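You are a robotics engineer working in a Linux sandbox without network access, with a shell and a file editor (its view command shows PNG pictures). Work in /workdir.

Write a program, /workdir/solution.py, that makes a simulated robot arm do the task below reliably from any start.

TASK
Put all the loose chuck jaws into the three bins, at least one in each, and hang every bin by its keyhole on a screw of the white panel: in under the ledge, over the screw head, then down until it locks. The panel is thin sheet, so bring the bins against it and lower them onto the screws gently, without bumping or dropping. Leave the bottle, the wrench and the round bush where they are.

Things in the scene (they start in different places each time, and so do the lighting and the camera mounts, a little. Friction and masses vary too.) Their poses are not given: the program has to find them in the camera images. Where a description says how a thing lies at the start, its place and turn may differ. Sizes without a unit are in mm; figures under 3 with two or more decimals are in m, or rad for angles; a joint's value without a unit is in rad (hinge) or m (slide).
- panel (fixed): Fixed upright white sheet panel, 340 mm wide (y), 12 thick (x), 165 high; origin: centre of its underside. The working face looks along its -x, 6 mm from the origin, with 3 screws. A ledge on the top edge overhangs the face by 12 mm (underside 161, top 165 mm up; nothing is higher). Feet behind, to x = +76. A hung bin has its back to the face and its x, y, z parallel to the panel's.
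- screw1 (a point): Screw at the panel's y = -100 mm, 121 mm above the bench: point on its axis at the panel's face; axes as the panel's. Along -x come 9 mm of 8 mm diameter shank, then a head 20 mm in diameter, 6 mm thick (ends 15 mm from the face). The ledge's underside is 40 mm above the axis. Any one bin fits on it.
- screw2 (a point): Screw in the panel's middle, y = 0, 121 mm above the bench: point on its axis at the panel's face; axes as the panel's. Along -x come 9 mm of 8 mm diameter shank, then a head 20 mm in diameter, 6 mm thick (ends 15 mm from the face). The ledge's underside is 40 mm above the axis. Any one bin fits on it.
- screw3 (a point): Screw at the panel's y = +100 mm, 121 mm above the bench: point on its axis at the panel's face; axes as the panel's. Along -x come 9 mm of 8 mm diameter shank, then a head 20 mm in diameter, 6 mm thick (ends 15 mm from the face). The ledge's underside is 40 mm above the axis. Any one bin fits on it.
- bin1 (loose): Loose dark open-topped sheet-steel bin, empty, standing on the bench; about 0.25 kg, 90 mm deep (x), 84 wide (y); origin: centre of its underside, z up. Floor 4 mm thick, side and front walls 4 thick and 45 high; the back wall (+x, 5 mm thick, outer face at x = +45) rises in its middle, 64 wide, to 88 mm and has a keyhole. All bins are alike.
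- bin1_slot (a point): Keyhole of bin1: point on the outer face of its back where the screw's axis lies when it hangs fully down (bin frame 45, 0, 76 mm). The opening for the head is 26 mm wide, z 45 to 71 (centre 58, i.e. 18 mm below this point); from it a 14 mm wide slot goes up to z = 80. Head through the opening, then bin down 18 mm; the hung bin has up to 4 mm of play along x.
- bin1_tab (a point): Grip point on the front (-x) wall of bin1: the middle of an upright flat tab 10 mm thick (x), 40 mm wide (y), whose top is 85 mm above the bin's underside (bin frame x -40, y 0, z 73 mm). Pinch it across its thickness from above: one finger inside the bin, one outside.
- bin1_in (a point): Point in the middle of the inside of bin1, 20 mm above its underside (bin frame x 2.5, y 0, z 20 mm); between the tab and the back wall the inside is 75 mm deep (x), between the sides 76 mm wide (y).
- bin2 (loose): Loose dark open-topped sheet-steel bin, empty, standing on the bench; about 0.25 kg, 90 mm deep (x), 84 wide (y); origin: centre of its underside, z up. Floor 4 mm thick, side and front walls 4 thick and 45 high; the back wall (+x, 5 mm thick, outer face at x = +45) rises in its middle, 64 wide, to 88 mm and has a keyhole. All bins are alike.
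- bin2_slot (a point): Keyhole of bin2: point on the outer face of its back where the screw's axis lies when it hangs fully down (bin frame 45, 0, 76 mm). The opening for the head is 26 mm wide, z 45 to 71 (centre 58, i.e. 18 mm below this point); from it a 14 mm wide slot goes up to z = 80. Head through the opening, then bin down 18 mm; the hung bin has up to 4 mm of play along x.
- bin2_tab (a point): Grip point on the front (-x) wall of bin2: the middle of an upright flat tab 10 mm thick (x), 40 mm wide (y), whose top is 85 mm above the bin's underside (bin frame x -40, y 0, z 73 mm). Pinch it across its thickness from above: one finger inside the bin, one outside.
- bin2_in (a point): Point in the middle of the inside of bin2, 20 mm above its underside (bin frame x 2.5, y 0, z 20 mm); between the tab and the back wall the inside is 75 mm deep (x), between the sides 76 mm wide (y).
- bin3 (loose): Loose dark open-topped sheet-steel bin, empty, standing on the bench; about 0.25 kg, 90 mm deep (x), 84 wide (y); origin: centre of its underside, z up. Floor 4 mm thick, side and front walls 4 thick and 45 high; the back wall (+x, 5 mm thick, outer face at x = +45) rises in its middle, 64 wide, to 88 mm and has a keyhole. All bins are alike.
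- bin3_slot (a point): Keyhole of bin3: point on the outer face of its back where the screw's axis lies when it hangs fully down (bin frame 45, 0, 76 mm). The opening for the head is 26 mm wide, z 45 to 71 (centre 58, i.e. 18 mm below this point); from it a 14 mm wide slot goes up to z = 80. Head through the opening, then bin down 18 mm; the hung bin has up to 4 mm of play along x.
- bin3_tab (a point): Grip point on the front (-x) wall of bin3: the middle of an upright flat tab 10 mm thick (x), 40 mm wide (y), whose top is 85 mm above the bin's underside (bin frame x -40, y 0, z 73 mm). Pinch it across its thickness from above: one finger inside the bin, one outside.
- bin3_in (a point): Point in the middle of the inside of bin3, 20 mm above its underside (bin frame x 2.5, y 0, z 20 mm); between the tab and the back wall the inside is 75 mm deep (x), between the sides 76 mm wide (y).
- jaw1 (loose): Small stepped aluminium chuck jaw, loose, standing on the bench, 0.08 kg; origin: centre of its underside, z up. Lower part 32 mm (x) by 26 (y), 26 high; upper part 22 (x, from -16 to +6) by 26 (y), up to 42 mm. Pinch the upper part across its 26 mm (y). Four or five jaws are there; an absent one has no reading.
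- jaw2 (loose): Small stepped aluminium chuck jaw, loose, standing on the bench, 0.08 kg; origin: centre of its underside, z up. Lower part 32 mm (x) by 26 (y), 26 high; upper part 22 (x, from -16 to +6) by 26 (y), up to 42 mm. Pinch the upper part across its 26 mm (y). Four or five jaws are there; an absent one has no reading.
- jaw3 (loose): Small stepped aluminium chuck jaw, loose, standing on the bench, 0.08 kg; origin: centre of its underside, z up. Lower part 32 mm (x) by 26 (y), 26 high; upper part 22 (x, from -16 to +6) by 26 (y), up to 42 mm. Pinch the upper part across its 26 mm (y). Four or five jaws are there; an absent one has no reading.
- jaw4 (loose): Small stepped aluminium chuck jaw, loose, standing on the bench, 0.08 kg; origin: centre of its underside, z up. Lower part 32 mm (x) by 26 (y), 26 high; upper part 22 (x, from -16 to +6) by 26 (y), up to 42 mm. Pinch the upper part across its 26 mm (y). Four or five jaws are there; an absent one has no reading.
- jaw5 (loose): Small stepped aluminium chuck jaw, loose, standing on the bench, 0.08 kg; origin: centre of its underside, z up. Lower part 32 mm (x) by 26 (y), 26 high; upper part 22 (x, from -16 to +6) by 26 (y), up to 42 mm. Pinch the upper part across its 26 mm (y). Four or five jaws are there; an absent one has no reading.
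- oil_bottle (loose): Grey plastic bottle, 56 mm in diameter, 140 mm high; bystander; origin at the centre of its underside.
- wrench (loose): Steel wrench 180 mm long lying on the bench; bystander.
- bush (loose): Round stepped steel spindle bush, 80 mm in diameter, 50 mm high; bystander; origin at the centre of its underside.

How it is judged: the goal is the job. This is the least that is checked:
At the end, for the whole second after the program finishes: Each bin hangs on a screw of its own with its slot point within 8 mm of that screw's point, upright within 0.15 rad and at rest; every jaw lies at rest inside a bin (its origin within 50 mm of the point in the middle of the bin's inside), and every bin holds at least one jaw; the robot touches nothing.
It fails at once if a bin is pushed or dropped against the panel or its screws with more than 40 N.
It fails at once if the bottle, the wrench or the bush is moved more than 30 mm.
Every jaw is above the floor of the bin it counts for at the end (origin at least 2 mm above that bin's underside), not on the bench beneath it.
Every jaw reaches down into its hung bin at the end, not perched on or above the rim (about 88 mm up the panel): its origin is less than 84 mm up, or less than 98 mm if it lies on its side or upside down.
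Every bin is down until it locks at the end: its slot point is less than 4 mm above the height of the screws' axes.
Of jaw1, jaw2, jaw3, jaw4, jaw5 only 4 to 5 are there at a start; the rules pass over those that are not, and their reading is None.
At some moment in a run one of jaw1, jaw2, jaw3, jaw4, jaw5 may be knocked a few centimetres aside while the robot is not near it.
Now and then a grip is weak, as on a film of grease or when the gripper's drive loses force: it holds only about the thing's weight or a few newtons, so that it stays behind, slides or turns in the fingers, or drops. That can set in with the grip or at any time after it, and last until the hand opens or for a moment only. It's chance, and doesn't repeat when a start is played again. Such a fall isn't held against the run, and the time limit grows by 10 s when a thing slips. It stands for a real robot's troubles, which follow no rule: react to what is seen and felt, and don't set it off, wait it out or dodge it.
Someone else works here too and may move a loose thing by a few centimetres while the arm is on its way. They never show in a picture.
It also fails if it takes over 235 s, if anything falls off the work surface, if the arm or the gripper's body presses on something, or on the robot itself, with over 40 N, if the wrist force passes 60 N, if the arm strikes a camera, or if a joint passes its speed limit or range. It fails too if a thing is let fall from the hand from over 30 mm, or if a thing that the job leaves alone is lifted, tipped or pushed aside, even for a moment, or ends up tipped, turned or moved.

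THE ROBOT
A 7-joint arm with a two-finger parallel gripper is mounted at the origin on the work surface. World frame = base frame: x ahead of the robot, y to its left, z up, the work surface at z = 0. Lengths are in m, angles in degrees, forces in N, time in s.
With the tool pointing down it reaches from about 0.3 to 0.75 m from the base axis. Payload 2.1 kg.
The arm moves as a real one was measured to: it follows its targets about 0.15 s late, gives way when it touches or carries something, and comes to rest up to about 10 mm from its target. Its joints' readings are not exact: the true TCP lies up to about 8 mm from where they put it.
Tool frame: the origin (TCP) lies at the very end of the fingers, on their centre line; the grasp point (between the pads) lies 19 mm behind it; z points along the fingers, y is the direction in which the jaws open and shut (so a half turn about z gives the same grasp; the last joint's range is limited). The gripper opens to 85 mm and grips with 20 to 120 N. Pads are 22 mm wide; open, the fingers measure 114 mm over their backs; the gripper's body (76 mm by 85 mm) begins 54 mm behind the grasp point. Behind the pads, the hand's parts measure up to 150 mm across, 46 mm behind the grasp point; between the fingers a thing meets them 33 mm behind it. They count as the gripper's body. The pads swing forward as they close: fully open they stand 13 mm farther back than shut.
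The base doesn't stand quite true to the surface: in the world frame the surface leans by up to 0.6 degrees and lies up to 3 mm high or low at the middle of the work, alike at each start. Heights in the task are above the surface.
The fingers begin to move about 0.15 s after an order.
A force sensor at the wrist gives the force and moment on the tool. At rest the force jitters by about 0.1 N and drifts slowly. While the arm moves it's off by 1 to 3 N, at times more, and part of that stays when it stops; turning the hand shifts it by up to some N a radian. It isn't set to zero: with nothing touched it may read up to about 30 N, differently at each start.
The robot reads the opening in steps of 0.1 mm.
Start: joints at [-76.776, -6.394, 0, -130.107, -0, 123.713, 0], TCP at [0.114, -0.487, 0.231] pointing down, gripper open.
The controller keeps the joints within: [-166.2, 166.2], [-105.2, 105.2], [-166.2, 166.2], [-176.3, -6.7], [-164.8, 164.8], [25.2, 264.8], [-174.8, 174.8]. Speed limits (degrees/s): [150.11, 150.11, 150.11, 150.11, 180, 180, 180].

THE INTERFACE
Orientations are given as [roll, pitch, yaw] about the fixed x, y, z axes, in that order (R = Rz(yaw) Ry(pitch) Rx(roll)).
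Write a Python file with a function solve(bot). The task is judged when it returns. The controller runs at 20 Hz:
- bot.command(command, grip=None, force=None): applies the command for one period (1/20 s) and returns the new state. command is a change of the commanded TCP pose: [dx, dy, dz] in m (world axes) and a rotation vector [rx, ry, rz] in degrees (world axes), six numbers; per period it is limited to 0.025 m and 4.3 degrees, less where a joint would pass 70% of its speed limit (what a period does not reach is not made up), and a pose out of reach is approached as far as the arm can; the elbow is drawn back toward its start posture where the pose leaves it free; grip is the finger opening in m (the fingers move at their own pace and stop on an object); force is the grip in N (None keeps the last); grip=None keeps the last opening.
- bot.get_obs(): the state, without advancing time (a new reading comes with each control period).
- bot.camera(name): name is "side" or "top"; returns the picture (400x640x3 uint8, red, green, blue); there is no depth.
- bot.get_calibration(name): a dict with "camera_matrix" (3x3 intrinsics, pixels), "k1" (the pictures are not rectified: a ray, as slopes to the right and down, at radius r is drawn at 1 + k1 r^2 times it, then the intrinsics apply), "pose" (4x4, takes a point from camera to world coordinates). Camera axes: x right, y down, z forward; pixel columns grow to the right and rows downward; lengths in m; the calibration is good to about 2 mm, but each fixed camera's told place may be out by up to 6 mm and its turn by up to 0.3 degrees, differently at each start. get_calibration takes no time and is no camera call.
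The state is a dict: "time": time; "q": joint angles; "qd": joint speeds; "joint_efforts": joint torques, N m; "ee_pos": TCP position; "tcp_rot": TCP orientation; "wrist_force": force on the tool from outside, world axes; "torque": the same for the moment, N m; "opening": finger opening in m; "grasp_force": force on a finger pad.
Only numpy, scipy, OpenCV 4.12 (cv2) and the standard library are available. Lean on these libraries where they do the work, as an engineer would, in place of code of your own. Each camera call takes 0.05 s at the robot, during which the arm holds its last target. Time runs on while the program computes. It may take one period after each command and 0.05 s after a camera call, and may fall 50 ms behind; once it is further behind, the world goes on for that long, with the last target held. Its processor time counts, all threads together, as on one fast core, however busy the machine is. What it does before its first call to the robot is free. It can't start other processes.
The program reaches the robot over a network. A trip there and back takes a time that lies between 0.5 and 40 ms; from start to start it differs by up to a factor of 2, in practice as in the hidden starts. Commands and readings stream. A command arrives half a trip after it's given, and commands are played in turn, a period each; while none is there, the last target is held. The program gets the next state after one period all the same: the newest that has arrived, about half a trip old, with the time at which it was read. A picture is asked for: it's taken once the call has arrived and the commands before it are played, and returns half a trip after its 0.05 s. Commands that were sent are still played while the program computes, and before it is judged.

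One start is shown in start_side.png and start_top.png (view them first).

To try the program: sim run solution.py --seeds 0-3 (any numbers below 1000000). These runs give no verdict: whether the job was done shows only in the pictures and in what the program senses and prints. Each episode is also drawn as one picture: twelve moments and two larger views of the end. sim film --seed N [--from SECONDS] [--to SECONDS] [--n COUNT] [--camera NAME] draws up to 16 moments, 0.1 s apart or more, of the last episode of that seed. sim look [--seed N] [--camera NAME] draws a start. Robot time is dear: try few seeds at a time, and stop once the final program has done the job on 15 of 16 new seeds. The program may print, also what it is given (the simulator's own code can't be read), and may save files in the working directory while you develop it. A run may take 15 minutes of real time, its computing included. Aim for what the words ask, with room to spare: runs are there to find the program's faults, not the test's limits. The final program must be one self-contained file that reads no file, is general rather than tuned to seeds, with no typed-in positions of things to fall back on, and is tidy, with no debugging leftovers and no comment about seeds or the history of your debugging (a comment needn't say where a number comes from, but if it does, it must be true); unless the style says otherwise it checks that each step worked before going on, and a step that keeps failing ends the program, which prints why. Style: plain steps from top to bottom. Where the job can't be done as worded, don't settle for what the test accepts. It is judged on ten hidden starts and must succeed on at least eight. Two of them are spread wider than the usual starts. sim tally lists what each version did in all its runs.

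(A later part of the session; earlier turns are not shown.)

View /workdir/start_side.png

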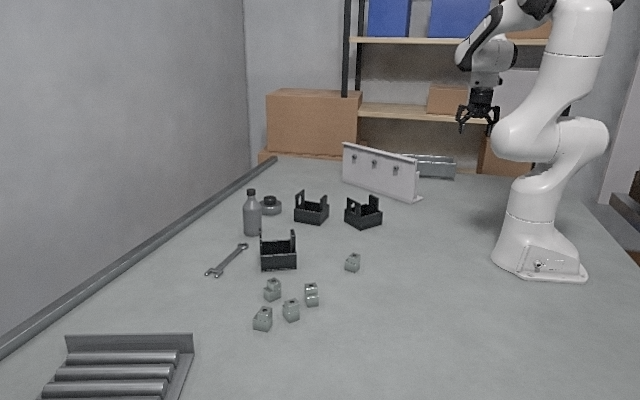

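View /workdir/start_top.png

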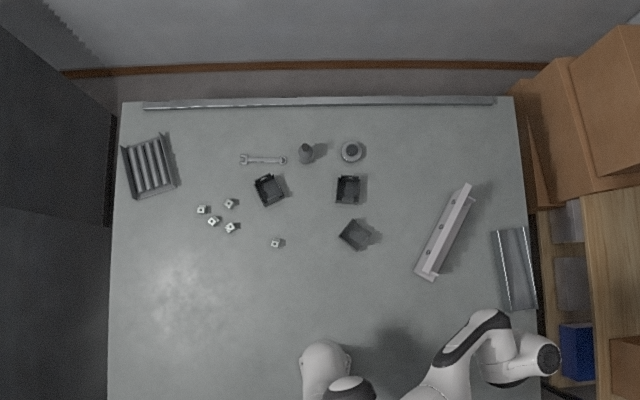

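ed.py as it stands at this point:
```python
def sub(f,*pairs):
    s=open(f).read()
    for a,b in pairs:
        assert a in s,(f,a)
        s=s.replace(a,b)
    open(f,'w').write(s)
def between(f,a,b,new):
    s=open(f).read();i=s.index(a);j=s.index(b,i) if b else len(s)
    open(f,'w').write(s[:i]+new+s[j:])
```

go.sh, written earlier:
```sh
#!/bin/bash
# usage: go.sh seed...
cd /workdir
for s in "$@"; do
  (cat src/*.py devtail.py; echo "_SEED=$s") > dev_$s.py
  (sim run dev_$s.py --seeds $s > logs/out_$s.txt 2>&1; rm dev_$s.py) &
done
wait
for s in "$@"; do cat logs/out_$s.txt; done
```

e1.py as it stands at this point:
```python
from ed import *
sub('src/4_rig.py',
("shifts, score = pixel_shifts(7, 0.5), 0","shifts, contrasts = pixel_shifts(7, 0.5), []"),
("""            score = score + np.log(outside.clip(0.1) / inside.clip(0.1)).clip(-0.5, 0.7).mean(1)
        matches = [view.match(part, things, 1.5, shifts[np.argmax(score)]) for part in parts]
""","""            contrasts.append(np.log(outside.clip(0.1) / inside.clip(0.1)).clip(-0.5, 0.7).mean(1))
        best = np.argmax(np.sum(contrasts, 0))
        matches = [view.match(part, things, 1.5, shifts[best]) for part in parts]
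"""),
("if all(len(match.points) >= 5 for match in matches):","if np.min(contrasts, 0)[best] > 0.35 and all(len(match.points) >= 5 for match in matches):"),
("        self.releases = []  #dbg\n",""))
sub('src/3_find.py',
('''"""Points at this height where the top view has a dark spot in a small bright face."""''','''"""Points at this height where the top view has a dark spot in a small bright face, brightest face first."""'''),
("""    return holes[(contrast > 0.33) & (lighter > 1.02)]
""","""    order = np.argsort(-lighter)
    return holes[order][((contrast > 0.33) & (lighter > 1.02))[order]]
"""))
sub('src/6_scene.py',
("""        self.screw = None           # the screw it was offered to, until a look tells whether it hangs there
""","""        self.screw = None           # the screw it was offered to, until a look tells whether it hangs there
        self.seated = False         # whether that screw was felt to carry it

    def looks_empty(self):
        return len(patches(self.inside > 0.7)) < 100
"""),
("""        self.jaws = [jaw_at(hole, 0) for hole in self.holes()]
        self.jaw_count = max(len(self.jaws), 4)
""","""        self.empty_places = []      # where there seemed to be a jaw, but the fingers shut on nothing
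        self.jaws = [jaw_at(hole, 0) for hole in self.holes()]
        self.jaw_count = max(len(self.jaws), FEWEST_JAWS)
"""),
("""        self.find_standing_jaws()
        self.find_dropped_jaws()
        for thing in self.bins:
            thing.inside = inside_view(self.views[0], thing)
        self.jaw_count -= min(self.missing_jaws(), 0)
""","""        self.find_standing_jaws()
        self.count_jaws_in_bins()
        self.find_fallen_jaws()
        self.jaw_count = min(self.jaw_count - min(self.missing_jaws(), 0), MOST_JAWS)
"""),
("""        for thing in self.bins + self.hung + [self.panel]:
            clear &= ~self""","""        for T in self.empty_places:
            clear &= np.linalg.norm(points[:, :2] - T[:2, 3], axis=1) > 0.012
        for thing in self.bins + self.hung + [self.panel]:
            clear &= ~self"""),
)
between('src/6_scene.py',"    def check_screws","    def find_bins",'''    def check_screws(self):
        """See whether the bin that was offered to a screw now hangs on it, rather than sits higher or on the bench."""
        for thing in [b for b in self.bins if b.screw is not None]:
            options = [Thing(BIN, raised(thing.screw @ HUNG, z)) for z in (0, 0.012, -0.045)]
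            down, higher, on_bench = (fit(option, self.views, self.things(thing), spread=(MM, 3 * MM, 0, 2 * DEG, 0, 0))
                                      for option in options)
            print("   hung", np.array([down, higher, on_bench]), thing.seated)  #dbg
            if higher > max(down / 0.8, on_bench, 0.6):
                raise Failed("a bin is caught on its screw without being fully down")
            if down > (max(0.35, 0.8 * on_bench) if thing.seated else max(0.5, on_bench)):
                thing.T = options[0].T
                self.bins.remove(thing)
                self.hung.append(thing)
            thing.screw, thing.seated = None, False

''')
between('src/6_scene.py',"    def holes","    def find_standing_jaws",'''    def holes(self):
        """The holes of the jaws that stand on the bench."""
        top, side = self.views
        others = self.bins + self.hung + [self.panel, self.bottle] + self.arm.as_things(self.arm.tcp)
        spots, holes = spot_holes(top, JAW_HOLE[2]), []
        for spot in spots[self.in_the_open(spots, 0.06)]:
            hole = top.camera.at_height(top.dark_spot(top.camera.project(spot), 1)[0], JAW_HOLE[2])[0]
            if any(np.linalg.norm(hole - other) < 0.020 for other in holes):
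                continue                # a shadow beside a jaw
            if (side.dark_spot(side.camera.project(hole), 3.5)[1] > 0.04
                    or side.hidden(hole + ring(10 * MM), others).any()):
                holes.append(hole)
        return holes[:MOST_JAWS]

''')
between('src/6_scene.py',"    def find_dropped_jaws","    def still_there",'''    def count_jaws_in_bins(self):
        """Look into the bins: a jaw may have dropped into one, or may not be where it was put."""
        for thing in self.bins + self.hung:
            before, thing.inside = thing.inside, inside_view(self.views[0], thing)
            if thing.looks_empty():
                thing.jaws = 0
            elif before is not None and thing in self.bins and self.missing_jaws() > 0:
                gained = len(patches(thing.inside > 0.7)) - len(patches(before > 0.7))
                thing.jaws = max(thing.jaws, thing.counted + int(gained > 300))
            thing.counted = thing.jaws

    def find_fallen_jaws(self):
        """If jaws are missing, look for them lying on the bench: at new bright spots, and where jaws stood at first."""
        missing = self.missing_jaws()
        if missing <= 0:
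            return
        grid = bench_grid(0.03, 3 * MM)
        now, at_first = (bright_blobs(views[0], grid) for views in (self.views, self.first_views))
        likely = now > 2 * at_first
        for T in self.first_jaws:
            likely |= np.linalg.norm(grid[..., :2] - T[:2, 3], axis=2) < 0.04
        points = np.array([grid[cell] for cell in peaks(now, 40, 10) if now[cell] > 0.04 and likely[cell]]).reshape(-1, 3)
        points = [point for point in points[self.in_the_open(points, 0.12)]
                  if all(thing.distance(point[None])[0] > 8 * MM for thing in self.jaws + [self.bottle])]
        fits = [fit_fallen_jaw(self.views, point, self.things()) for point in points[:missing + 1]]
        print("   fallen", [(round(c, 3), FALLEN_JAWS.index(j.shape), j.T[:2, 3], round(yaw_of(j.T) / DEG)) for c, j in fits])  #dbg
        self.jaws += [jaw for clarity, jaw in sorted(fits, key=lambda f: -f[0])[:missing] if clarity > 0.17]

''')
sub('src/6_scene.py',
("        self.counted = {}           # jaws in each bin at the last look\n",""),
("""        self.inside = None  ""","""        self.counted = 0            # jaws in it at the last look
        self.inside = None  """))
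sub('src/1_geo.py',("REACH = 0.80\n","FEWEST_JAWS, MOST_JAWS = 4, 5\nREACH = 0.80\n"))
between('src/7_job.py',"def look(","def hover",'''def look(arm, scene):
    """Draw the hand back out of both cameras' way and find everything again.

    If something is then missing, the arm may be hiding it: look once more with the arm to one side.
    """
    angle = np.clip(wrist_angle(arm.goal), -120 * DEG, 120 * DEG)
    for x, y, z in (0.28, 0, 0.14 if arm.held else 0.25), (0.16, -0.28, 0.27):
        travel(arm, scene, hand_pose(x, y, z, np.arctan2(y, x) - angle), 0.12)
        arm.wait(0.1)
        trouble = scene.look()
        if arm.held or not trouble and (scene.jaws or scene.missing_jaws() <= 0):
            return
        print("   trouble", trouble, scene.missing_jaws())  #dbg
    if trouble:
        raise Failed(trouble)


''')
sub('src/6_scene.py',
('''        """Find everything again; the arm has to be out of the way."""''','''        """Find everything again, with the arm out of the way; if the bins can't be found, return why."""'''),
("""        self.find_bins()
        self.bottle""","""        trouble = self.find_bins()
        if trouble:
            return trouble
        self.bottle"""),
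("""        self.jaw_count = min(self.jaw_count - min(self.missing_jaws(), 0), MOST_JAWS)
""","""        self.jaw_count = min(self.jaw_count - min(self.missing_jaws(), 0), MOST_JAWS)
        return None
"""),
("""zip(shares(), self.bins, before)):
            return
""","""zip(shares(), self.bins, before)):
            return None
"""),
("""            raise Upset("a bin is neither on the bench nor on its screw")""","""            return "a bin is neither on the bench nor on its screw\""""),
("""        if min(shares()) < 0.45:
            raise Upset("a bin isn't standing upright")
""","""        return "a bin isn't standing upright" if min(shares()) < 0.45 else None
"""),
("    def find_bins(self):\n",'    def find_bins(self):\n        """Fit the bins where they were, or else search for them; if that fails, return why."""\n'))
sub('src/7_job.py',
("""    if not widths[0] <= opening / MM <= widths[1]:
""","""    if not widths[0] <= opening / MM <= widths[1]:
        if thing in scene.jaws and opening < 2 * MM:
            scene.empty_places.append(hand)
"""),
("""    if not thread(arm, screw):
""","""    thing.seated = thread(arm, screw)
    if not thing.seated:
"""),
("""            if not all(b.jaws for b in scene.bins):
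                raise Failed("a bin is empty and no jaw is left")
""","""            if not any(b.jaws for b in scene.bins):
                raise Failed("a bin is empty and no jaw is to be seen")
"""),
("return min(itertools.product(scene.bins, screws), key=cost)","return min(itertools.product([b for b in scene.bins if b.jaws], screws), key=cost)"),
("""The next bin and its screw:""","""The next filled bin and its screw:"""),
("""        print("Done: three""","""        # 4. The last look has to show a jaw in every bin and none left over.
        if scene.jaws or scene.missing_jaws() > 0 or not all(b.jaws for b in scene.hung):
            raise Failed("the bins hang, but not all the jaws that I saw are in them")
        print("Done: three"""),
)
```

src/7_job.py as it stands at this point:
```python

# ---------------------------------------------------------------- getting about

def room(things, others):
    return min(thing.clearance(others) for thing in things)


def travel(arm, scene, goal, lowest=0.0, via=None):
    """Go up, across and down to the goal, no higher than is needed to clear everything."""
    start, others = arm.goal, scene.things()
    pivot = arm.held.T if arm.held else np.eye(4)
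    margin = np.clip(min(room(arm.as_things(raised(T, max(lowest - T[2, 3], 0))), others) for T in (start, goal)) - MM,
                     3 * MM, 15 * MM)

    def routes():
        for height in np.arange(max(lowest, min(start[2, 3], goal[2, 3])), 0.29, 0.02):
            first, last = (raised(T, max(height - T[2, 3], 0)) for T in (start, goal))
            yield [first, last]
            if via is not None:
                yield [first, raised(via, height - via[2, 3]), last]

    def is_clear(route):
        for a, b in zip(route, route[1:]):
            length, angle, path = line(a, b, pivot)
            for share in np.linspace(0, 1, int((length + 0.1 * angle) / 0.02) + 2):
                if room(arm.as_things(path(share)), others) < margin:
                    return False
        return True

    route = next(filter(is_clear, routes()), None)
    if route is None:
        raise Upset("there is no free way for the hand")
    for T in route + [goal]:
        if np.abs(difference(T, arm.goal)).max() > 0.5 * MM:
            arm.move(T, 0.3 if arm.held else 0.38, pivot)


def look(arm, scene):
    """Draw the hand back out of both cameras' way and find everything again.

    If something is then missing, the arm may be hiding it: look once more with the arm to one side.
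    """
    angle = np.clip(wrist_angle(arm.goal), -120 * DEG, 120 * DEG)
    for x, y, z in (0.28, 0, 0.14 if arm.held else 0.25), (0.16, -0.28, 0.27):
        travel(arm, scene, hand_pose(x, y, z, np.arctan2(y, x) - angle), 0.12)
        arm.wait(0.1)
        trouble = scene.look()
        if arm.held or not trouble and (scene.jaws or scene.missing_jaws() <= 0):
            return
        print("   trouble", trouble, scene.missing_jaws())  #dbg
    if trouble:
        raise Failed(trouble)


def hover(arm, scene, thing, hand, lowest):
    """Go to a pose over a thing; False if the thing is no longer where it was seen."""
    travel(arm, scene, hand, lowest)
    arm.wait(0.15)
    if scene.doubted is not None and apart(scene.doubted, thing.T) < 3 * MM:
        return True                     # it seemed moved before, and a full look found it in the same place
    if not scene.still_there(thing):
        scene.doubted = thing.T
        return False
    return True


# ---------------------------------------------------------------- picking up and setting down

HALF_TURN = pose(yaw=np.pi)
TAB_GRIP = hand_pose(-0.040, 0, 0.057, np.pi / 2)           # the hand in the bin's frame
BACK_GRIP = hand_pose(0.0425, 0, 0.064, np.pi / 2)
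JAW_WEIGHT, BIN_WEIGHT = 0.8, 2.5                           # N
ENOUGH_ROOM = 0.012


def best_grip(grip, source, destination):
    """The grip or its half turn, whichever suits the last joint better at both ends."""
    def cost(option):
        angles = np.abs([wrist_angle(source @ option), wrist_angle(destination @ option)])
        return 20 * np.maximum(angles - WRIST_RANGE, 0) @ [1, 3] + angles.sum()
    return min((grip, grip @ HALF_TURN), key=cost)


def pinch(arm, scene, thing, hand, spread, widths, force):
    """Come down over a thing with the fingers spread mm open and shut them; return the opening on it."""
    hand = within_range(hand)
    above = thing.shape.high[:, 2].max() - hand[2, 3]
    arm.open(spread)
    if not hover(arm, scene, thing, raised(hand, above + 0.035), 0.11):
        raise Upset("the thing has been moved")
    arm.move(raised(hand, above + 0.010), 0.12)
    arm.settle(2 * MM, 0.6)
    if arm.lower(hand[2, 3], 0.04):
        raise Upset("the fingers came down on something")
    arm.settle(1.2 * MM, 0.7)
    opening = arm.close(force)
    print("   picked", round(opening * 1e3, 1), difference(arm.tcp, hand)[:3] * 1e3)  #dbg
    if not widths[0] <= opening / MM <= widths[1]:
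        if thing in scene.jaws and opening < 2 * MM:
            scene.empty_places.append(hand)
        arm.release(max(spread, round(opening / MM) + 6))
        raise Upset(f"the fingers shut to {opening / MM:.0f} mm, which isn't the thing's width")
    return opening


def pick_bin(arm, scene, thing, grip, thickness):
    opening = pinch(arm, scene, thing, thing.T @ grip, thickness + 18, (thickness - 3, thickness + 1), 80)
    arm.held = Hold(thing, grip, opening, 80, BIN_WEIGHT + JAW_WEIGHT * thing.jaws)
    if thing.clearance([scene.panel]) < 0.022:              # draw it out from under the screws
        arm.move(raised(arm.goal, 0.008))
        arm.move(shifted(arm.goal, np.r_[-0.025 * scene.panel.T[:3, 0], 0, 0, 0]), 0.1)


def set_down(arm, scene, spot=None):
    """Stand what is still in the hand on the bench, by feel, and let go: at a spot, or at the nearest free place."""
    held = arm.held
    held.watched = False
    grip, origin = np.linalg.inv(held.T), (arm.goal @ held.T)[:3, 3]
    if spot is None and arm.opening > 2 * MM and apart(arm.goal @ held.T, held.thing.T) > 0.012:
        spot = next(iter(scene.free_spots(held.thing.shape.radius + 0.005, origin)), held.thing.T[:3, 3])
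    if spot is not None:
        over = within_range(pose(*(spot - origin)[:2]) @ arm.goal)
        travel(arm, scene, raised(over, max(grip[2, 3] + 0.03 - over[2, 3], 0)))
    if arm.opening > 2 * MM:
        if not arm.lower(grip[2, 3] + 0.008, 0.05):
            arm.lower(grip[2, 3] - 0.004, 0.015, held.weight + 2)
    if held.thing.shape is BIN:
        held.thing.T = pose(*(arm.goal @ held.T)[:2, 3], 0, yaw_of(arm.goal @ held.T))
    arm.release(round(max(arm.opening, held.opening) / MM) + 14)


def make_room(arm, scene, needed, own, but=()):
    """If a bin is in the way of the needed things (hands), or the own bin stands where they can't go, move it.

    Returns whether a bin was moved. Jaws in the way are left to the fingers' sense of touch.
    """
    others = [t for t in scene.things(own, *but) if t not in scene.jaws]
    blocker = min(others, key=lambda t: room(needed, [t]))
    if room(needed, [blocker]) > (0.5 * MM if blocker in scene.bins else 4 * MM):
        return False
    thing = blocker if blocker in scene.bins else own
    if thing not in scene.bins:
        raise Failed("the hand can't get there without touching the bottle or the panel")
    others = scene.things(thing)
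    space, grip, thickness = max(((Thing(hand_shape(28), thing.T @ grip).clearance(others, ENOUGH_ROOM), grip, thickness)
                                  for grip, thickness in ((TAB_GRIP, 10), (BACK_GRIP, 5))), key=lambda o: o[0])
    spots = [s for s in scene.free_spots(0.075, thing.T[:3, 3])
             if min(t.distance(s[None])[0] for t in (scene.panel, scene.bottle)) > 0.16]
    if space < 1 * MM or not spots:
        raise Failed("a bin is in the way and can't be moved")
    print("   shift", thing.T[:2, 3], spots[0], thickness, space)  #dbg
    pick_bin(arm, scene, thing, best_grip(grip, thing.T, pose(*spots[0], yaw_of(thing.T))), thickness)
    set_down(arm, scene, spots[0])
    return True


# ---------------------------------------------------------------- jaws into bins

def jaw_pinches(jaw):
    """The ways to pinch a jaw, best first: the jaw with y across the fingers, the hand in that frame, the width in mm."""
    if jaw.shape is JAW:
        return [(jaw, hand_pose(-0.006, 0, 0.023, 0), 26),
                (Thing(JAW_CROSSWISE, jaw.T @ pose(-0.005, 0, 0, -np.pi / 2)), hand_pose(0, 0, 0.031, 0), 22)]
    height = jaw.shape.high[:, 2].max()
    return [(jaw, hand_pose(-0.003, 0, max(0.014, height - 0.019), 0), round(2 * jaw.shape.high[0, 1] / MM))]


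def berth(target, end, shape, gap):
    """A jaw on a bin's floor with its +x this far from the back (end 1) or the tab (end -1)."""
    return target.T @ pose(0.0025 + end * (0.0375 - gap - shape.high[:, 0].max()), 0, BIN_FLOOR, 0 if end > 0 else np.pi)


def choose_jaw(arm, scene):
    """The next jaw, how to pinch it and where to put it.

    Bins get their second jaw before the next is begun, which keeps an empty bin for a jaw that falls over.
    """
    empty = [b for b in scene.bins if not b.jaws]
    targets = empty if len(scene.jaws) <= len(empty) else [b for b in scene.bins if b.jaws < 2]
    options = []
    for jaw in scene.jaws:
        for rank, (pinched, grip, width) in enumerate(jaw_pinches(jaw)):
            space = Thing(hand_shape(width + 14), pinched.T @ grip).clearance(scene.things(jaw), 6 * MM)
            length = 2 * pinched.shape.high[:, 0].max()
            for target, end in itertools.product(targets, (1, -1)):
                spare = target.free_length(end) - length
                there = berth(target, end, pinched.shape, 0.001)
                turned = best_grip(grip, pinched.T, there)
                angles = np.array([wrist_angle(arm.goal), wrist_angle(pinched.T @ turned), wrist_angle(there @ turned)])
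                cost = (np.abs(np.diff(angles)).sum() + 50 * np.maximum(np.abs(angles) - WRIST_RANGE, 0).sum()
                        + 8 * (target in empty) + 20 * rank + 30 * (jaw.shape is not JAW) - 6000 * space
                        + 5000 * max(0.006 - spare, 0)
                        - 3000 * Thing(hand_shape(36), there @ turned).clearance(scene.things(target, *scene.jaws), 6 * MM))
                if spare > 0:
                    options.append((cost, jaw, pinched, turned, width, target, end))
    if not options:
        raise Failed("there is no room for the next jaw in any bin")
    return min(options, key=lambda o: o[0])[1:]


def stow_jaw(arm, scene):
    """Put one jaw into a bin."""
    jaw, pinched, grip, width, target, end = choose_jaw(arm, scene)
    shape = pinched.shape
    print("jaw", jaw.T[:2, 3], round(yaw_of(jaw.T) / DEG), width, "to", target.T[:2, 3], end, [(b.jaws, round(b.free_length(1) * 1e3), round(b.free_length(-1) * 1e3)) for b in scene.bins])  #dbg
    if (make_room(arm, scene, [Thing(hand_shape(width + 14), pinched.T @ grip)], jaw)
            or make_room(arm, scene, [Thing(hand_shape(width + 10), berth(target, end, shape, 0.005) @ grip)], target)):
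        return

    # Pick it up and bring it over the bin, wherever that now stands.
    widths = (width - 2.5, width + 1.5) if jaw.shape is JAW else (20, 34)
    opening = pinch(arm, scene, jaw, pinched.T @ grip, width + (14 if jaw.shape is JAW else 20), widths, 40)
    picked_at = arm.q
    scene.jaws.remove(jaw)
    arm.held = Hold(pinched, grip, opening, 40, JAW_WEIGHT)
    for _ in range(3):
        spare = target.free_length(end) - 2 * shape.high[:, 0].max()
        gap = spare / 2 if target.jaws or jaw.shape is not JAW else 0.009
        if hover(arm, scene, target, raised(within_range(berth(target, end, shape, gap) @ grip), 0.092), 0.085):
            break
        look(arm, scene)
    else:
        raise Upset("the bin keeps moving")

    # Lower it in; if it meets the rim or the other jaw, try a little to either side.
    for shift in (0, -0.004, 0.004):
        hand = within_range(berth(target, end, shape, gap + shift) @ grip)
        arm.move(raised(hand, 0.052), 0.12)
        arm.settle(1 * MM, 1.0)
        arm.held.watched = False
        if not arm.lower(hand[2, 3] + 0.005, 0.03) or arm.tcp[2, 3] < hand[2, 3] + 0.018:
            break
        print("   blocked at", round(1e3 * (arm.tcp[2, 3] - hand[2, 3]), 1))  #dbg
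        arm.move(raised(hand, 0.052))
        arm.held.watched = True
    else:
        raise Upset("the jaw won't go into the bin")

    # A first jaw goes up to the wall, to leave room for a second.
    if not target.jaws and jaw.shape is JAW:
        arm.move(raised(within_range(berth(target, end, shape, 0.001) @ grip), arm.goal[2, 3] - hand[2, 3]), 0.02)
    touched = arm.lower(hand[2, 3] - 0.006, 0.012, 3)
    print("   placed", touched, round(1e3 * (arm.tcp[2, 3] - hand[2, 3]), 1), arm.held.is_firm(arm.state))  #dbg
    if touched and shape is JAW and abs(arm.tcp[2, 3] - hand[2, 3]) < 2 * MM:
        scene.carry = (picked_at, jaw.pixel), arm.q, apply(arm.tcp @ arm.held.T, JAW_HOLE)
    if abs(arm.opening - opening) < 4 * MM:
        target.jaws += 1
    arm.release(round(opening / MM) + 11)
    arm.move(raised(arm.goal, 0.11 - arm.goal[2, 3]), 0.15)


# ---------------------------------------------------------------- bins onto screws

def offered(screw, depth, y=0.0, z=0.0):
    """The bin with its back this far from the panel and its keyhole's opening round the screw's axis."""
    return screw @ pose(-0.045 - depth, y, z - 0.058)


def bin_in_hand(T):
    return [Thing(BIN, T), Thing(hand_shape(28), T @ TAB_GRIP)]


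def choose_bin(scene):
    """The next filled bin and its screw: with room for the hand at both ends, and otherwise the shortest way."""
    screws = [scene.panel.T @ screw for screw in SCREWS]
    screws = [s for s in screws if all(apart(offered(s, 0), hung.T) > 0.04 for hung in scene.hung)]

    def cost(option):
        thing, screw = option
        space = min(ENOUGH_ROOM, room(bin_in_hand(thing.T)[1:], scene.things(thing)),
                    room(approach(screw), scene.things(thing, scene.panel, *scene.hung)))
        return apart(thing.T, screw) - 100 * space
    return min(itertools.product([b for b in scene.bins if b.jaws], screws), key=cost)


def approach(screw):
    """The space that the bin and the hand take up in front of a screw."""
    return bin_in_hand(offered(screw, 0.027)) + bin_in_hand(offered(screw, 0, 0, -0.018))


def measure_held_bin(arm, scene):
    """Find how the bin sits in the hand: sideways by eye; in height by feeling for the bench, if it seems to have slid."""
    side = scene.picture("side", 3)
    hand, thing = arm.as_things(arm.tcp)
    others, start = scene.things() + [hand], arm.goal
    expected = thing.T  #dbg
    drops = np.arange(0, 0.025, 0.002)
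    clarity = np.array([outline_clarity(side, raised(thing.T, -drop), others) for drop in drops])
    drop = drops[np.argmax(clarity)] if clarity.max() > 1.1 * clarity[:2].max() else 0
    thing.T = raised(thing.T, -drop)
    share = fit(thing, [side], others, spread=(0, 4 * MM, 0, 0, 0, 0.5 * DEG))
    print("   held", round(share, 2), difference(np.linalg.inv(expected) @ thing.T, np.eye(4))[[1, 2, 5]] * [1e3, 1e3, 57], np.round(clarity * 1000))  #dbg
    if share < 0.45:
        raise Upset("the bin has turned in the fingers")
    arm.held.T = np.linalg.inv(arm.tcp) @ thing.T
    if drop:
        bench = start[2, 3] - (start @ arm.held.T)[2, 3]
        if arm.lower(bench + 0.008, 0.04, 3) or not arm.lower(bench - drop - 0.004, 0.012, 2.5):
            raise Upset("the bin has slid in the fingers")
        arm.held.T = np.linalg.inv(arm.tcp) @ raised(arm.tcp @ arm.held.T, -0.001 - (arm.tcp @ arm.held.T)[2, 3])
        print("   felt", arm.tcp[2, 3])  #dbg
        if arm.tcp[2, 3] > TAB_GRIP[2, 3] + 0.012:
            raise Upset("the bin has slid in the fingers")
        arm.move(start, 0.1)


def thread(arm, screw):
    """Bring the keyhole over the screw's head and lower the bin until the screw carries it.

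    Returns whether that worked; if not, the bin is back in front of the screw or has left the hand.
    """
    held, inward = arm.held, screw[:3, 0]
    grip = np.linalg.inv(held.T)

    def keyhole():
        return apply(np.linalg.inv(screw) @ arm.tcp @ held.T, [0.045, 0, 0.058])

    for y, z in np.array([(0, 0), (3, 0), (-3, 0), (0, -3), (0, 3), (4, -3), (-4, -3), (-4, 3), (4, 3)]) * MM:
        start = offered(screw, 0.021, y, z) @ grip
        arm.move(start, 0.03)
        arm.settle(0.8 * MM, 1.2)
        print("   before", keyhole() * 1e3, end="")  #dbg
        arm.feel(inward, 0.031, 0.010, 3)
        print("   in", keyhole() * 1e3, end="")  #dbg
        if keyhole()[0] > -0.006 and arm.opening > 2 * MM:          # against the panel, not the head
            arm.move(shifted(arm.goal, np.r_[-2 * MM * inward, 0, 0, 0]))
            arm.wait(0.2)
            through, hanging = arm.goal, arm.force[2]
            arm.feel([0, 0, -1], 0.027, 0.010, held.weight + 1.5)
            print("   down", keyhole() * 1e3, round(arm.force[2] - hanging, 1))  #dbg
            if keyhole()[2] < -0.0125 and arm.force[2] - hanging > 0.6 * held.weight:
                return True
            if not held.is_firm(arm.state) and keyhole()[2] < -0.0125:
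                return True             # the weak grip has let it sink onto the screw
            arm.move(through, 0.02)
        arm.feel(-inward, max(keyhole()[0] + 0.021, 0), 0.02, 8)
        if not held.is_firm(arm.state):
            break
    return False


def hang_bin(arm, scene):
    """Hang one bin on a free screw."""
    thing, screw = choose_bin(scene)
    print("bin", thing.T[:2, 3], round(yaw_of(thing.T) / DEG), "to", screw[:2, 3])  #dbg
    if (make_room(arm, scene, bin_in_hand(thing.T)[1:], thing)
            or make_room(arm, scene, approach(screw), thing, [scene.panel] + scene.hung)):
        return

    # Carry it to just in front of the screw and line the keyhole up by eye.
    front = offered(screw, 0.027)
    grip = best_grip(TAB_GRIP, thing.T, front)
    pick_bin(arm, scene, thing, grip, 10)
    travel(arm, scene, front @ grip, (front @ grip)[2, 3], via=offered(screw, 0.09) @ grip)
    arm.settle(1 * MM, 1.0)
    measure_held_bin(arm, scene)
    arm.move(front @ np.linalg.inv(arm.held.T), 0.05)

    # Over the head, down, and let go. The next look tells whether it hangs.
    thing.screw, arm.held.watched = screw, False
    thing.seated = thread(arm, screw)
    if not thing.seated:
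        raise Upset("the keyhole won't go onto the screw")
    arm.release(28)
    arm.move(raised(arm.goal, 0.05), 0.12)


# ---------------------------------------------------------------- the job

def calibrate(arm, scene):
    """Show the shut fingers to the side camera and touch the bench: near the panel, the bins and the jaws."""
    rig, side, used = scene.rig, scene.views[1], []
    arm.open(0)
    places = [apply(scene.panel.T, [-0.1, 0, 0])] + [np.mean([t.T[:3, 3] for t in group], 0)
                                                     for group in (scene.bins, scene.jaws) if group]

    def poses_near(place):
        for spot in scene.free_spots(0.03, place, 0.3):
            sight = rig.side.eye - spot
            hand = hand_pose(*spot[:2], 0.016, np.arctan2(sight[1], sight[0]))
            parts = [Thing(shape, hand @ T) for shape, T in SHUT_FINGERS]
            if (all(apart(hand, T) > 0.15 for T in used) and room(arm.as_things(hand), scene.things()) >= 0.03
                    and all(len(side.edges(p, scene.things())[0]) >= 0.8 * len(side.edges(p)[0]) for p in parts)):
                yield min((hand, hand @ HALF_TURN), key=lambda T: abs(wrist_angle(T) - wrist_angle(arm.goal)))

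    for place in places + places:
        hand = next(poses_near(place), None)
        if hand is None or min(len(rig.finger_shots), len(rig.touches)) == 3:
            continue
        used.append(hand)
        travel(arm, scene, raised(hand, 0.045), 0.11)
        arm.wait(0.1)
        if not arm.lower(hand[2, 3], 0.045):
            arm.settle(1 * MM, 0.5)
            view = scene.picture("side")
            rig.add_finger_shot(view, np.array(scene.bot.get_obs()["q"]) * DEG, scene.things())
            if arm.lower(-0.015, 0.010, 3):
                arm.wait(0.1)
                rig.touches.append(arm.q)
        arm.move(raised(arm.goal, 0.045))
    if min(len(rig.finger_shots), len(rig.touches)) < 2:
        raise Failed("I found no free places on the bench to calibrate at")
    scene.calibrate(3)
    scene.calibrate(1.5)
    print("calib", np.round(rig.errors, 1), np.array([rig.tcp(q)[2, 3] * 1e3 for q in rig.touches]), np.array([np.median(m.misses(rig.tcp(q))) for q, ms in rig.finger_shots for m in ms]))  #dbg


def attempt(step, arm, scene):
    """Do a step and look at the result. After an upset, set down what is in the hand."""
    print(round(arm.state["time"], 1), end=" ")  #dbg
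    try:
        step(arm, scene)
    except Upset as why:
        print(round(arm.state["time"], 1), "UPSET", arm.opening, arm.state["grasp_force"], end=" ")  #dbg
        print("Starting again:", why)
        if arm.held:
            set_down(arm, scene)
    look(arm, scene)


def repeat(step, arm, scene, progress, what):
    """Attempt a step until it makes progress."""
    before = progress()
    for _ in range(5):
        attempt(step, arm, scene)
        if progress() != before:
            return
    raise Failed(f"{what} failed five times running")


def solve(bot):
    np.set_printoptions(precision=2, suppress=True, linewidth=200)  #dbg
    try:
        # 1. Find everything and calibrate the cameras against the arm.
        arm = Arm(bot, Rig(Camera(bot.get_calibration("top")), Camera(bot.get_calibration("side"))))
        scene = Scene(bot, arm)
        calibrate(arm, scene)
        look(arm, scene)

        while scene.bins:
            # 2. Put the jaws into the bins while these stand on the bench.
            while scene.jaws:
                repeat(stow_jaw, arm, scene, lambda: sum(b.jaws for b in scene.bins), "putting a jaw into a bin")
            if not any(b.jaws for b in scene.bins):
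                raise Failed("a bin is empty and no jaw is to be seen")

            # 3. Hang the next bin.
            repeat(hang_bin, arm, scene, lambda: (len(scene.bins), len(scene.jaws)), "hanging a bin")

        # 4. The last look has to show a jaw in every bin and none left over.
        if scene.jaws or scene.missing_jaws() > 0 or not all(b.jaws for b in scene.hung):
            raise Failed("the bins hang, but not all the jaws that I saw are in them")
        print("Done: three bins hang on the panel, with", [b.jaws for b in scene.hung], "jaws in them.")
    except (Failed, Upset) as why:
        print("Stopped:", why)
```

```bash
cd /workdir; cat > e2.py <<'E'
from ed import *
sub('src/7_job.py',
("""    held.watched = False
    grip, origin""","""    held.watched = spot is not None
    grip, origin"""),
("""    if arm.opening > 2 * MM:
        if not arm.lower(grip""","""    held.watched = False
    if arm.opening > 2 * MM:
        if not arm.lower(grip"""))
E
python e2.py; ./go.sh 20 21 22 23
```

```text
seed 20: ran (136.74 s, 5.83 s of it while the program computed)
  peaks (forces smoothed over 0.04 s; joint_speed as a share of its limit): {'wrist_N': 6.58, 'joint_speed': 0.59}; upsets: ['bin1 was moved 26 mm at 9.4 s']
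  printed:
    calib [-0.6 -0.1 -0.   0.2 -0.5  0.4  0.3 -0.8 -1.4 -0.9  0.6  0.4 -0.1 -0.1 -0.1 -0.   1.   0.  -0.9  0.2 -0.2  0.  -0.8] [-0.06 -0.05  0.33] [ 0.04  0.03  0.26 -0.07  0.24  0.19 -0.03  0.4   0.35]
       refound [array([ 0.43, -0.15]), array([0.65, 0.04]), array([0.53, 0.03])] [0.87 0.78 0.65]
    22.5 jaw [0.48 0.41] 134 26 to [0.53 0.03] 1 [(0, 75, 75), (0, 75, 75), (0, 75, 75)]
       hole [0.14 0.04]    picked 25.1 [ 0.53 -0.14  0.95]
       bin 129 154    placed True -0.5 True
       carry 0.25592124462127686 [ 1.13 -0.09] [ 0.63 -0.04] -0.64
    37.9 jaw [0.59 0.3 ] -6 26 to [0.53 0.03] -1 [(0, 75, 75), (0, 75, 75), (1, 3, 42)]
       hole [ 0.11 -0.07]    picked 25.5 [0.29 0.17 0.94]
       bin 128 156    placed True -0.1 True
       carry 0.25478416681289673 [0.11 0.26] [ 0.55 -0.08  0.03  0.13] -0.57
    52.0 jaw [0.37 0.24] 120 26 to [0.65 0.04] -1 [(0, 75, 75), (0, 75, 75), (2, 3, 7)]
       hole [ 0.15 -0.09]    picked 25.1 [ 0.52 -0.17  0.83]
       bin 171 177    placed True 0.7 True
       carry 0.25224363803863525 [-0.35 -0.31] [ 0.57 -0.04  0.05  0.19 -0.19 -0.22] -0.67
    66.2 jaw [0.49 0.26] 94 26 to [ 0.43 -0.15] 1 [(0, 75, 75), (1, 41, 8), (2, 3, 7)]
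       hole [0.04 0.11]    picked 25.4 [0.63 0.37 0.88]
       bin 158 177    placed True 0.5 True
       carry 0.2928886413574219 [-0.54 -0.63] [ 0.53 -0.13  0.01  0.28 -0.04 -0.3  -0.18 -0.4 ] -0.82
    82.0 bin [ 0.43 -0.15] 60 to [ 0.35 -0.34]
       bin 167 181    picked 8.6 [-0.33  0.93 -0.09]
       held 0.76 [1.83 0.   0.48] [64. 64. 58. 43. 27. 17. 24. 28. 30. 30. 30. 28. 24.]
       before [-21.52   0.1   -0.15]   in [-1.34  0.71 -0.41]   down [ -3.14   1.78 -17.72] 5.5
       hung [0.57 0.33 0.22] True
    98.8 bin [0.53 0.03] 117 to [ 0.44 -0.38]
       bin 133 165    picked 8.6 [ 0.31 -0.23 -0.08]
       held 0.85 [2.24 0.   0.23] [80. 80. 74. 50. 25.  4.  6. 10. 11. 11. 10.  9.  7.]
       before [-21.41  -0.45   0.26]   in [-0.85  0.95 -0.29]   down [ -2.62   1.71 -17.79] 6.0
       hung [0.55 0.29 0.12] True
    117.5 bin [0.65 0.04] -39 to [ 0.53 -0.42]
       bin 172 181    picked 8.6 [ 0.36 -0.09  0.24]
       held 0.78 [ 1.37 -0.    0.24] [74. 77. 78. 74. 52. 24.  8. -2. -3. -0.  4.  8. 11.]
       before [-21.1    0.24   0.64]   in [-0.44  0.02 -0.3 ]   down [ -2.42   1.02 -17.53] 5.2
       hung [0.49 0.25 0.11] True
    Done: three bins hang on the panel, with [1, 2, 1] jaws in them.
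seed 20 drawn, picture: /workdir/pics/film_34_20.png
1 run
seed 21: ran (155.65 s, 8.49 s of it while the program computed)
  peaks (forces smoothed over 0.04 s; joint_speed as a share of its limit): {'wrist_N': 6.42, 'joint_speed': 0.61}; upsets: ['jaw2 knocked at 35.0 s']
  printed:
    calib [ 0.5  0.9  0.5 -0.3  0.7 -0.6 -0.8 -0.8 -0.6  0.7 -0.6  0.7 -0.6 -0.2 -0.6 -0.   1.3 -0.1 -0.8  0.1 -0.1 -0.  -0.3] [-0.11  0.2   0.02] [-0.11  0.    0.14 -0.11  0.12  0.    0.12  0.11  0.18]
    23.6 jaw [0.39 0.42] -43 26 to [ 0.55 -0.11] -1 [(0, 75, 75), (0, 75, 75), (0, 75, 75)]
       hole [-0.1   0.15]    picked 25.3 [0.7  0.31 0.79]
       bin 101 108    placed True 0.1 True
       carry 0.22006666660308838 [-0.67  0.17] [-0.27 -0.01] -0.06
    39.1 jaw [0.36 0.28] 133 26 to [ 0.55 -0.11] 1 [(1, 41, 11), (0, 75, 75), (0, 75, 75)]
       hole [ 0.31 -0.02]    picked 25.1 [ 0.7  -0.08  0.79]
       bin 102 107    placed True 0.9 True
       carry 0.18483030796051025 [-0.15 -0.82] [-0.23  0.25 -0.12 -0.6 ] -0.03
    53.3 jaw [0.58 0.27] 83 26 to [0.67 0.05] -1 [(2, 14, 11), (0, 75, 75), (0, 75, 75)]
       hole [-0.53  0.02]    picked 25.1 [0.15 0.55 0.96]
       bin 152 172    placed True 0.2 True
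       carry 0.2673192024230957 [-0.47 -1.37] [-0.35  0.35 -0.24 -0.47 -0.38 -1.21] -0.15
    68.0 jaw [0.51 0.44] 74 26 to [0.67 0.05] 1 [(2, 14, 11), (0, 75, 75), (1, 41, 3)]
       hole [-0.34  0.14]    picked 25.0 [0.3  0.61 1.24]
       bin 163 182    placed True 0.7 True
       carry 0.33542919158935547 [-2.15 -1.89] [-0.54  0.28 -0.44 -0.46  0.37 -1.35 -1.37 -0.23] -0.58
    83.9 jaw [0.5  0.23] 83 26 to [0.53 0.05] 1 [(2, 14, 11), (0, 75, 75), (2, 10, 2)]
       hole [-0.14  0.01]    picked 25.1 [0.67 0.39 0.93]
       bin 138 148    placed True 0.7 True
       carry 0.19589394330978394 [-0.24 -0.4 ] [-0.6   0.26 -0.5  -0.47  0.4  -1.34 -1.33 -0.09 -0.1  -0.33] -0.62
    99.6 bin [ 0.55 -0.11] 81 to [ 0.42 -0.38]
       bin 109 118    picked 8.6 [ 0.35 -0.32  0.4 ]
       held 0.91 [0.47 0.   0.08] [91. 91. 91. 78. 33. 12. 17. 23. 23. 23. 21. 19. 16.]
       before [-20.24  -0.38   0.29]   in [1.84 0.27 0.32]   down [  0.08   1.35 -17.61] 6.4
       hung [0.78 0.42 0.19] True
    118.2 bin [0.53 0.05] 26 to [ 0.33 -0.33]
       bin 169 181    picked 3.6 [0.03 0.31 0.49]
    124.3 UPSET 0.02793 0.0 Starting again: the fingers shut to 4 mm, which isn't the thing's width
    126.0 bin [0.53 0.05] 26 to [ 0.33 -0.33]
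       bin 148 181    picked 3.6 [ 0.25 -0.04  0.35]
    131.2 UPSET 0.02793 0.0 Starting again: the fingers shut to 4 mm, which isn't the thing's width
    132.9 bin [0.53 0.06] 26 to [ 0.33 -0.33]
       bin 156 181    picked 3.6 [ 0.01 -0.16  0.31]
    138.2 UPSET 0.02793 0.0 Starting again: the fingers shut to 4 mm, which isn't the thing's width
    139.8 bin [0.53 0.06] 27 to [ 0.33 -0.33]
       bin 146 180    picked 3.6 [ 0.09 -0.11  0.3 ]
    145.1 UPSET 0.02793 0.0 Starting again: the fingers shut to 4 mm, which isn't the thing's width
    146.8 bin [0.53 0.06] 27 to [ 0.33 -0.33]
       bin 157 180    picked 3.6 [-0.06 -0.15  0.3 ]
    152.0 UPSET 0.02793 0.0 Starting again: the fingers shut to 4 mm, which isn't the thing's width
    Stopped: hanging a bin failed five times running
seed 21 drawn, picture: /workdir/pics/film_36_21.png
1 run
seed 22: ran (140.02 s, 7.94 s of it while the program computed)
  peaks (forces smoothed over 0.04 s; joint_speed as a share of its limit): {'wrist_N': 9.0, 'joint_speed': 0.65}
  printed:
    calib [-0.1 -0.1  0.1  0.4 -0.2 -0.5 -0.6 -0.1 -1.3  0.4  0.1  0.9 -0.6 -0.1 -0.7 -0.2  1.2 -0.2 -1.1  0.1 -0.3  0.  -0.7] [0.02 0.04 0.12] [-0.03  0.05  0.25 -1.89  0.08  0.15 -0.09  0.34  0.32]
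    21.8 jaw [0.45 0.39] 137 26 to [0.57 0.18] 1 [(0, 75, 75), (0, 75, 75), (0, 75, 75)]
       hole [-0.14  0.13]    picked 25.7 [ 0.55 -0.07  0.82]
       bin 136 136    placed True 0.4 True
       carry 0.3312739133834839 [-1.66 -0.36] [-1.16 -0.22] -0.8
    36.6 jaw [0.31 0.36] 167 26 to [0.57 0.18] -1 [(0, 75, 75), (0, 75, 75), (1, 4, 41)]
       hole [-0.08  0.08]    picked 25.1 [0.61 0.36 0.89]
       bin 117 119    placed True 1.4 True
       carry 0.372461199760437 [1.18 0.09] [-0.85 -0.19  0.87  0.  ] -0.86
    52.1 jaw [0.54 0.36] 110 26 to [0.65 0.05] 1 [(0, 75, 75), (0, 75, 75), (2, 3, 4)]
       hole [-0.14  0.22]    picked 28.3 [0.15 0.08 0.8 ]
    58.4 UPSET 0.040033 0.0 Starting again: the fingers shut to 28 mm, which isn't the thing's width
    60.7 jaw [0.54 0.36] 110 26 to [0.65 0.05] 1 [(0, 75, 75), (0, 75, 75), (2, 4, 4)]
       hole [-0.16  0.15]    picked 28.1 [ 0.52 -0.38  0.85]
    66.7 UPSET 0.040033 0.0 Starting again: the fingers shut to 28 mm, which isn't the thing's width
    69.1 jaw [0.46 0.28] 107 26 to [0.65 0.05] 1 [(0, 75, 75), (0, 75, 75), (2, 4, 3)]
       hole [-0.42  0.14]    picked 25.1 [0.75 0.17 0.87]
       bin 117 128    placed True 1.2 True
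       carry 0.2894466519355774 [-0.17  0.74] [-0.85 -0.11  0.86  0.06 -0.11  0.59] -0.86
    83.7 jaw [0.53 0.42] 67 26 to [0.65 0.05] -1 [(0, 75, 75), (1, 5, 43), (2, 4, 4)]
       hole [-0.02  0.11]    picked 25.3 [ 1.2  -0.39  1.02]
       bin 113 125    placed True 0.4 True
       carry 0.29646575450897217 [ 0.14 -1.08] [-0.63 -0.06  0.64 -0.19  0.02  0.61  0.   -0.52] -0.99
    100.3 jaw [0.54 0.36] 110 26 to [0.46 0.01] -1 [(0, 75, 75), (2, 6, 16), (2, 4, 4)]
       hole [-0.18  0.11]    picked 27.8 [ 0.46 -0.5   0.7 ]
    106.6 UPSET 0.040033 0.0 Starting again: the fingers shut to 28 mm, which isn't the thing's width
    109.0 jaw [0.54 0.36] 110 26 to [0.46 0.01] -1 [(0, 75, 75), (2, 6, 16), (2, 4, 4)]
       hole [-0.28  0.11]    picked 27.1 [ 0.52 -0.47  0.83]
       bin 178 179    placed True -0.5 True
       carry 0.2997279167175293 [ 0.29 -0.83] [-0.71 -0.09  0.73 -0.02 -0.11  0.56  0.13 -0.77  0.15 -0.58] -0.91
    124.1 jaw [0.72 0.12] 53 26 to [0.46 0.01] 1 [(1, 37, 12), (2, 5, 16), (2, 4, 4)]
       hole [1.27 2.87] 127.2 UPSET 0.040033 0.0 Starting again: the thing has been moved
    129.4 jaw [0.72 0.12] 53 26 to [0.46 0.01] 1 [(1, 37, 12), (2, 5, 16), (2, 4, 4)]
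       picked 0.0 [ 0.48 -0.15  0.99]
    135.7 UPSET 0.035777 0.0 Starting again: the fingers shut to 0 mm, which isn't the thing's width
    138.0 Stopped: there is no room for the next jaw in any bin
seed 22 drawn, picture: /workdir/pics/film_33_22.png
1 run
seed 23: ran (212.47 s, 9.97 s of it while the program computed)
  peaks (forces smoothed over 0.04 s; joint_speed as a share of its limit): {'wrist_N': 9.3, 'joint_speed': 0.62}; upsets: ['bin1 was moved 27 mm at 10.6 s', 'jaw5 knocked at 28.4 s']
  printed:
    calib [-0.3  0.1 -0.3  0.2 -0.4 -1.  -0.6 -0.6 -1.6 -0.2  0.7  1.2 -0.4 -0.1 -1.  -0.1  1.7 -0.1 -1.2  0.1 -0.2  0.  -0.7] [-0.01  0.04  0.19] [-0.02  0.08  0.28  0.11  0.21  0.3   0.08  0.2   0.25]
       refound [array([0.7 , 0.15]), array([ 0.58, -0.09]), array([0.56, 0.09])] [0.71 0.89 0.83]
    22.1 jaw [0.51 0.22] 110 26 to [0.7  0.15] 1 [(0, 75, 75), (0, 75, 75), (0, 75, 75)]
       hole [-0.9   2.99] 25.6 UPSET 0.040033 0.0 Starting again: the thing has been moved
    27.5 jaw [0.51 0.22] 110 26 to [0.7  0.15] 1 [(0, 75, 75), (0, 75, 75), (0, 75, 75)]
       picked 25.9 [0.47 0.17 0.64]
       bin 119 144    placed True 1.1 True
       carry 0.26694464683532715 [-1.58 -0.35] [-0.91 -0.31] -1.05
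    42.3 jaw [0.47 0.41] 7 26 to [0.7  0.15] -1 [(1, 11, 40), (0, 75, 75), (0, 75, 75)]
       hole [-0.16 -0.02]    picked 25.1 [0.37 0.18 0.74]
       bin 122 146    placed True 0.7 True
       carry 0.3783581256866455 [ 2.88 -7.92] [-1.22 -0.28  2.55 -7.3 ] -1.39
    56.9 jaw [0.32 0.31] 173 26 to [ 0.58 -0.09] -1 [(2, 10, 10), (0, 75, 75), (0, 75, 75)]
       hole [-0.04 -0.03]    picked 25.5 [0.75 0.5  1.1 ]
    63.6 UPSET 0.024738000000000003 46.446014642715454 Starting again: the grip gave way
    68.9 jaw [0.43 0.06] 157 26 to [ 0.58 -0.09] -1 [(2, 10, 10), (0, 75, 75), (0, 75, 75)]
       hole [-0.07 -0.09]    picked 25.0 [0.85 0.19 1.15]
       bin 147 149    placed True 1.4 True
       carry 0.32989251613616943 [0.38 0.5 ] [-1.31 -0.31  2.46 -7.61  0.05  0.34] -1.22
    82.0 jaw [0.51 0.35] 50 26 to [0.56 0.09] -1 [(2, 10, 10), (1, 38, 11), (0, 75, 75)]
       hole [-0.22 -0.1 ]    picked 25.1 [0.61 0.04 0.67]
       bin 151 156    placed True 0.5 True
       carry 0.24377167224884033 [1.74 0.97] [-1.43 -0.25  2.35 -8.27 -0.42  0.17  0.39  0.36] -0.77
    96.5 bin [ 0.58 -0.09] -45 to [ 0.55 -0.34]
       bin 151 153    picked 8.6 [0.98 0.31 0.67]
       held 0.8 [-1.27  0.    0.19] [66. 66. 67. 64. 54. 39. 34. 30. 31. 31. 31. 25. 18.]
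       before [-21.19   0.55  -0.04]   in [-0.91  0.19 -0.28]   down [ -2.32   1.6  -17.62] 5.8
       hung [0.77 0.45 0.38] True
    113.2 bin [0.56 0.09] -165 to [ 0.46 -0.32]
       bin 189 193    picked 8.6 [0.56 0.65 0.26]
       held 0.44 [2.14 0.   0.  ] [25. 25. 24. 20. 11.  2. -5. -2.  3.  8. 10. 11. 11.]
    120.4 UPSET 0.008645 81.61932349205017 Starting again: the bin has turned in the fingers
    125.4 bin [ 0.45 -0.15] -105 to [ 0.36 -0.29]
       bin 165 184    picked 8.6 [ 0.04 -0.38  0.07]
       held 0.71 [-0.44  0.    0.21] [48. 48. 41. 31. 22. 25. 28. 31. 33. 33. 31. 28. 25.]
       before [-21.16  -0.86  -0.31]   in [-1.13  0.79 -0.19]   down [ -2.51   1.77 -18.52] 4.8
       hung [0.55 0.32 0.23] True
    140.4 bin [0.7  0.15] 118 to [ 0.46 -0.32]
       bin 125 151    picked 8.6 [-0.06 -0.82  0.06]
       held 0.29 [1.35 0.   0.02] [19. 19. 18. 14.  6. -2. -3.  1.  6. 10. 12. 14. 14.]
    150.5 UPSET 0.008645 80.89885711669922 Starting again: the bin has turned in the fingers
    156.4 bin [ 0.48 -0.14] -104 to [ 0.46 -0.32]
       bin 148 184    picked 8.6 [ 0.19 -0.14  0.19]
       held 0.26 [ 0.09 -0.    0.02] [19. 17. 15. 13.  7.  1. -2.  1.  6. 10. 13. 16. 17.]
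    163.3 UPSET 0.008645 80.68787097930908 Starting again: the bin has turned in the fingers
    170.1 bin [ 0.57 -0.02] -104 to [ 0.46 -0.32]
       bin 181 185    picked 8.6 [1.11 0.45 0.85]
       held 0.25 [-0.12  0.    0.03] [17. 14. 13. 11.  6. -1. -2.  1.  6. 11. 14. 16. 16.]
    177.4 UPSET 0.008645 80.55221199989319 Starting again: the bin has turned in the fingers
    183.6 bin [ 0.48 -0.14] -105 to [ 0.46 -0.32]
       bin 149 183    picked 8.6 [ 0.3  -0.29  0.29]
       held 0.28 [-0.47 -0.   -0.01] [18. 16. 14. 12.  8.  2. -0.  4.  9. 12. 14. 17. 17.]
    190.5 UPSET 0.008645 80.74309945106506 Starting again: the bin has turned in the fingers
    197.0 bin [ 0.57 -0.02] -104 to [ 0.46 -0.32]
       bin 182 186    picked 8.6 [1.05 0.3  0.76]
       held 0.26 [0.16 0.   0.01] [17. 15. 15. 12.  5. -2. -3.  1.  6. 10. 13. 16. 17.]
    204.3 UPSET 0.008645 80.56257963180542 Starting again: the bin has turned in the fingers
    Stopped: hanging a bin failed five times running
seed 23 drawn, picture: /workdir/pics/film_35_23.png
1 run
```

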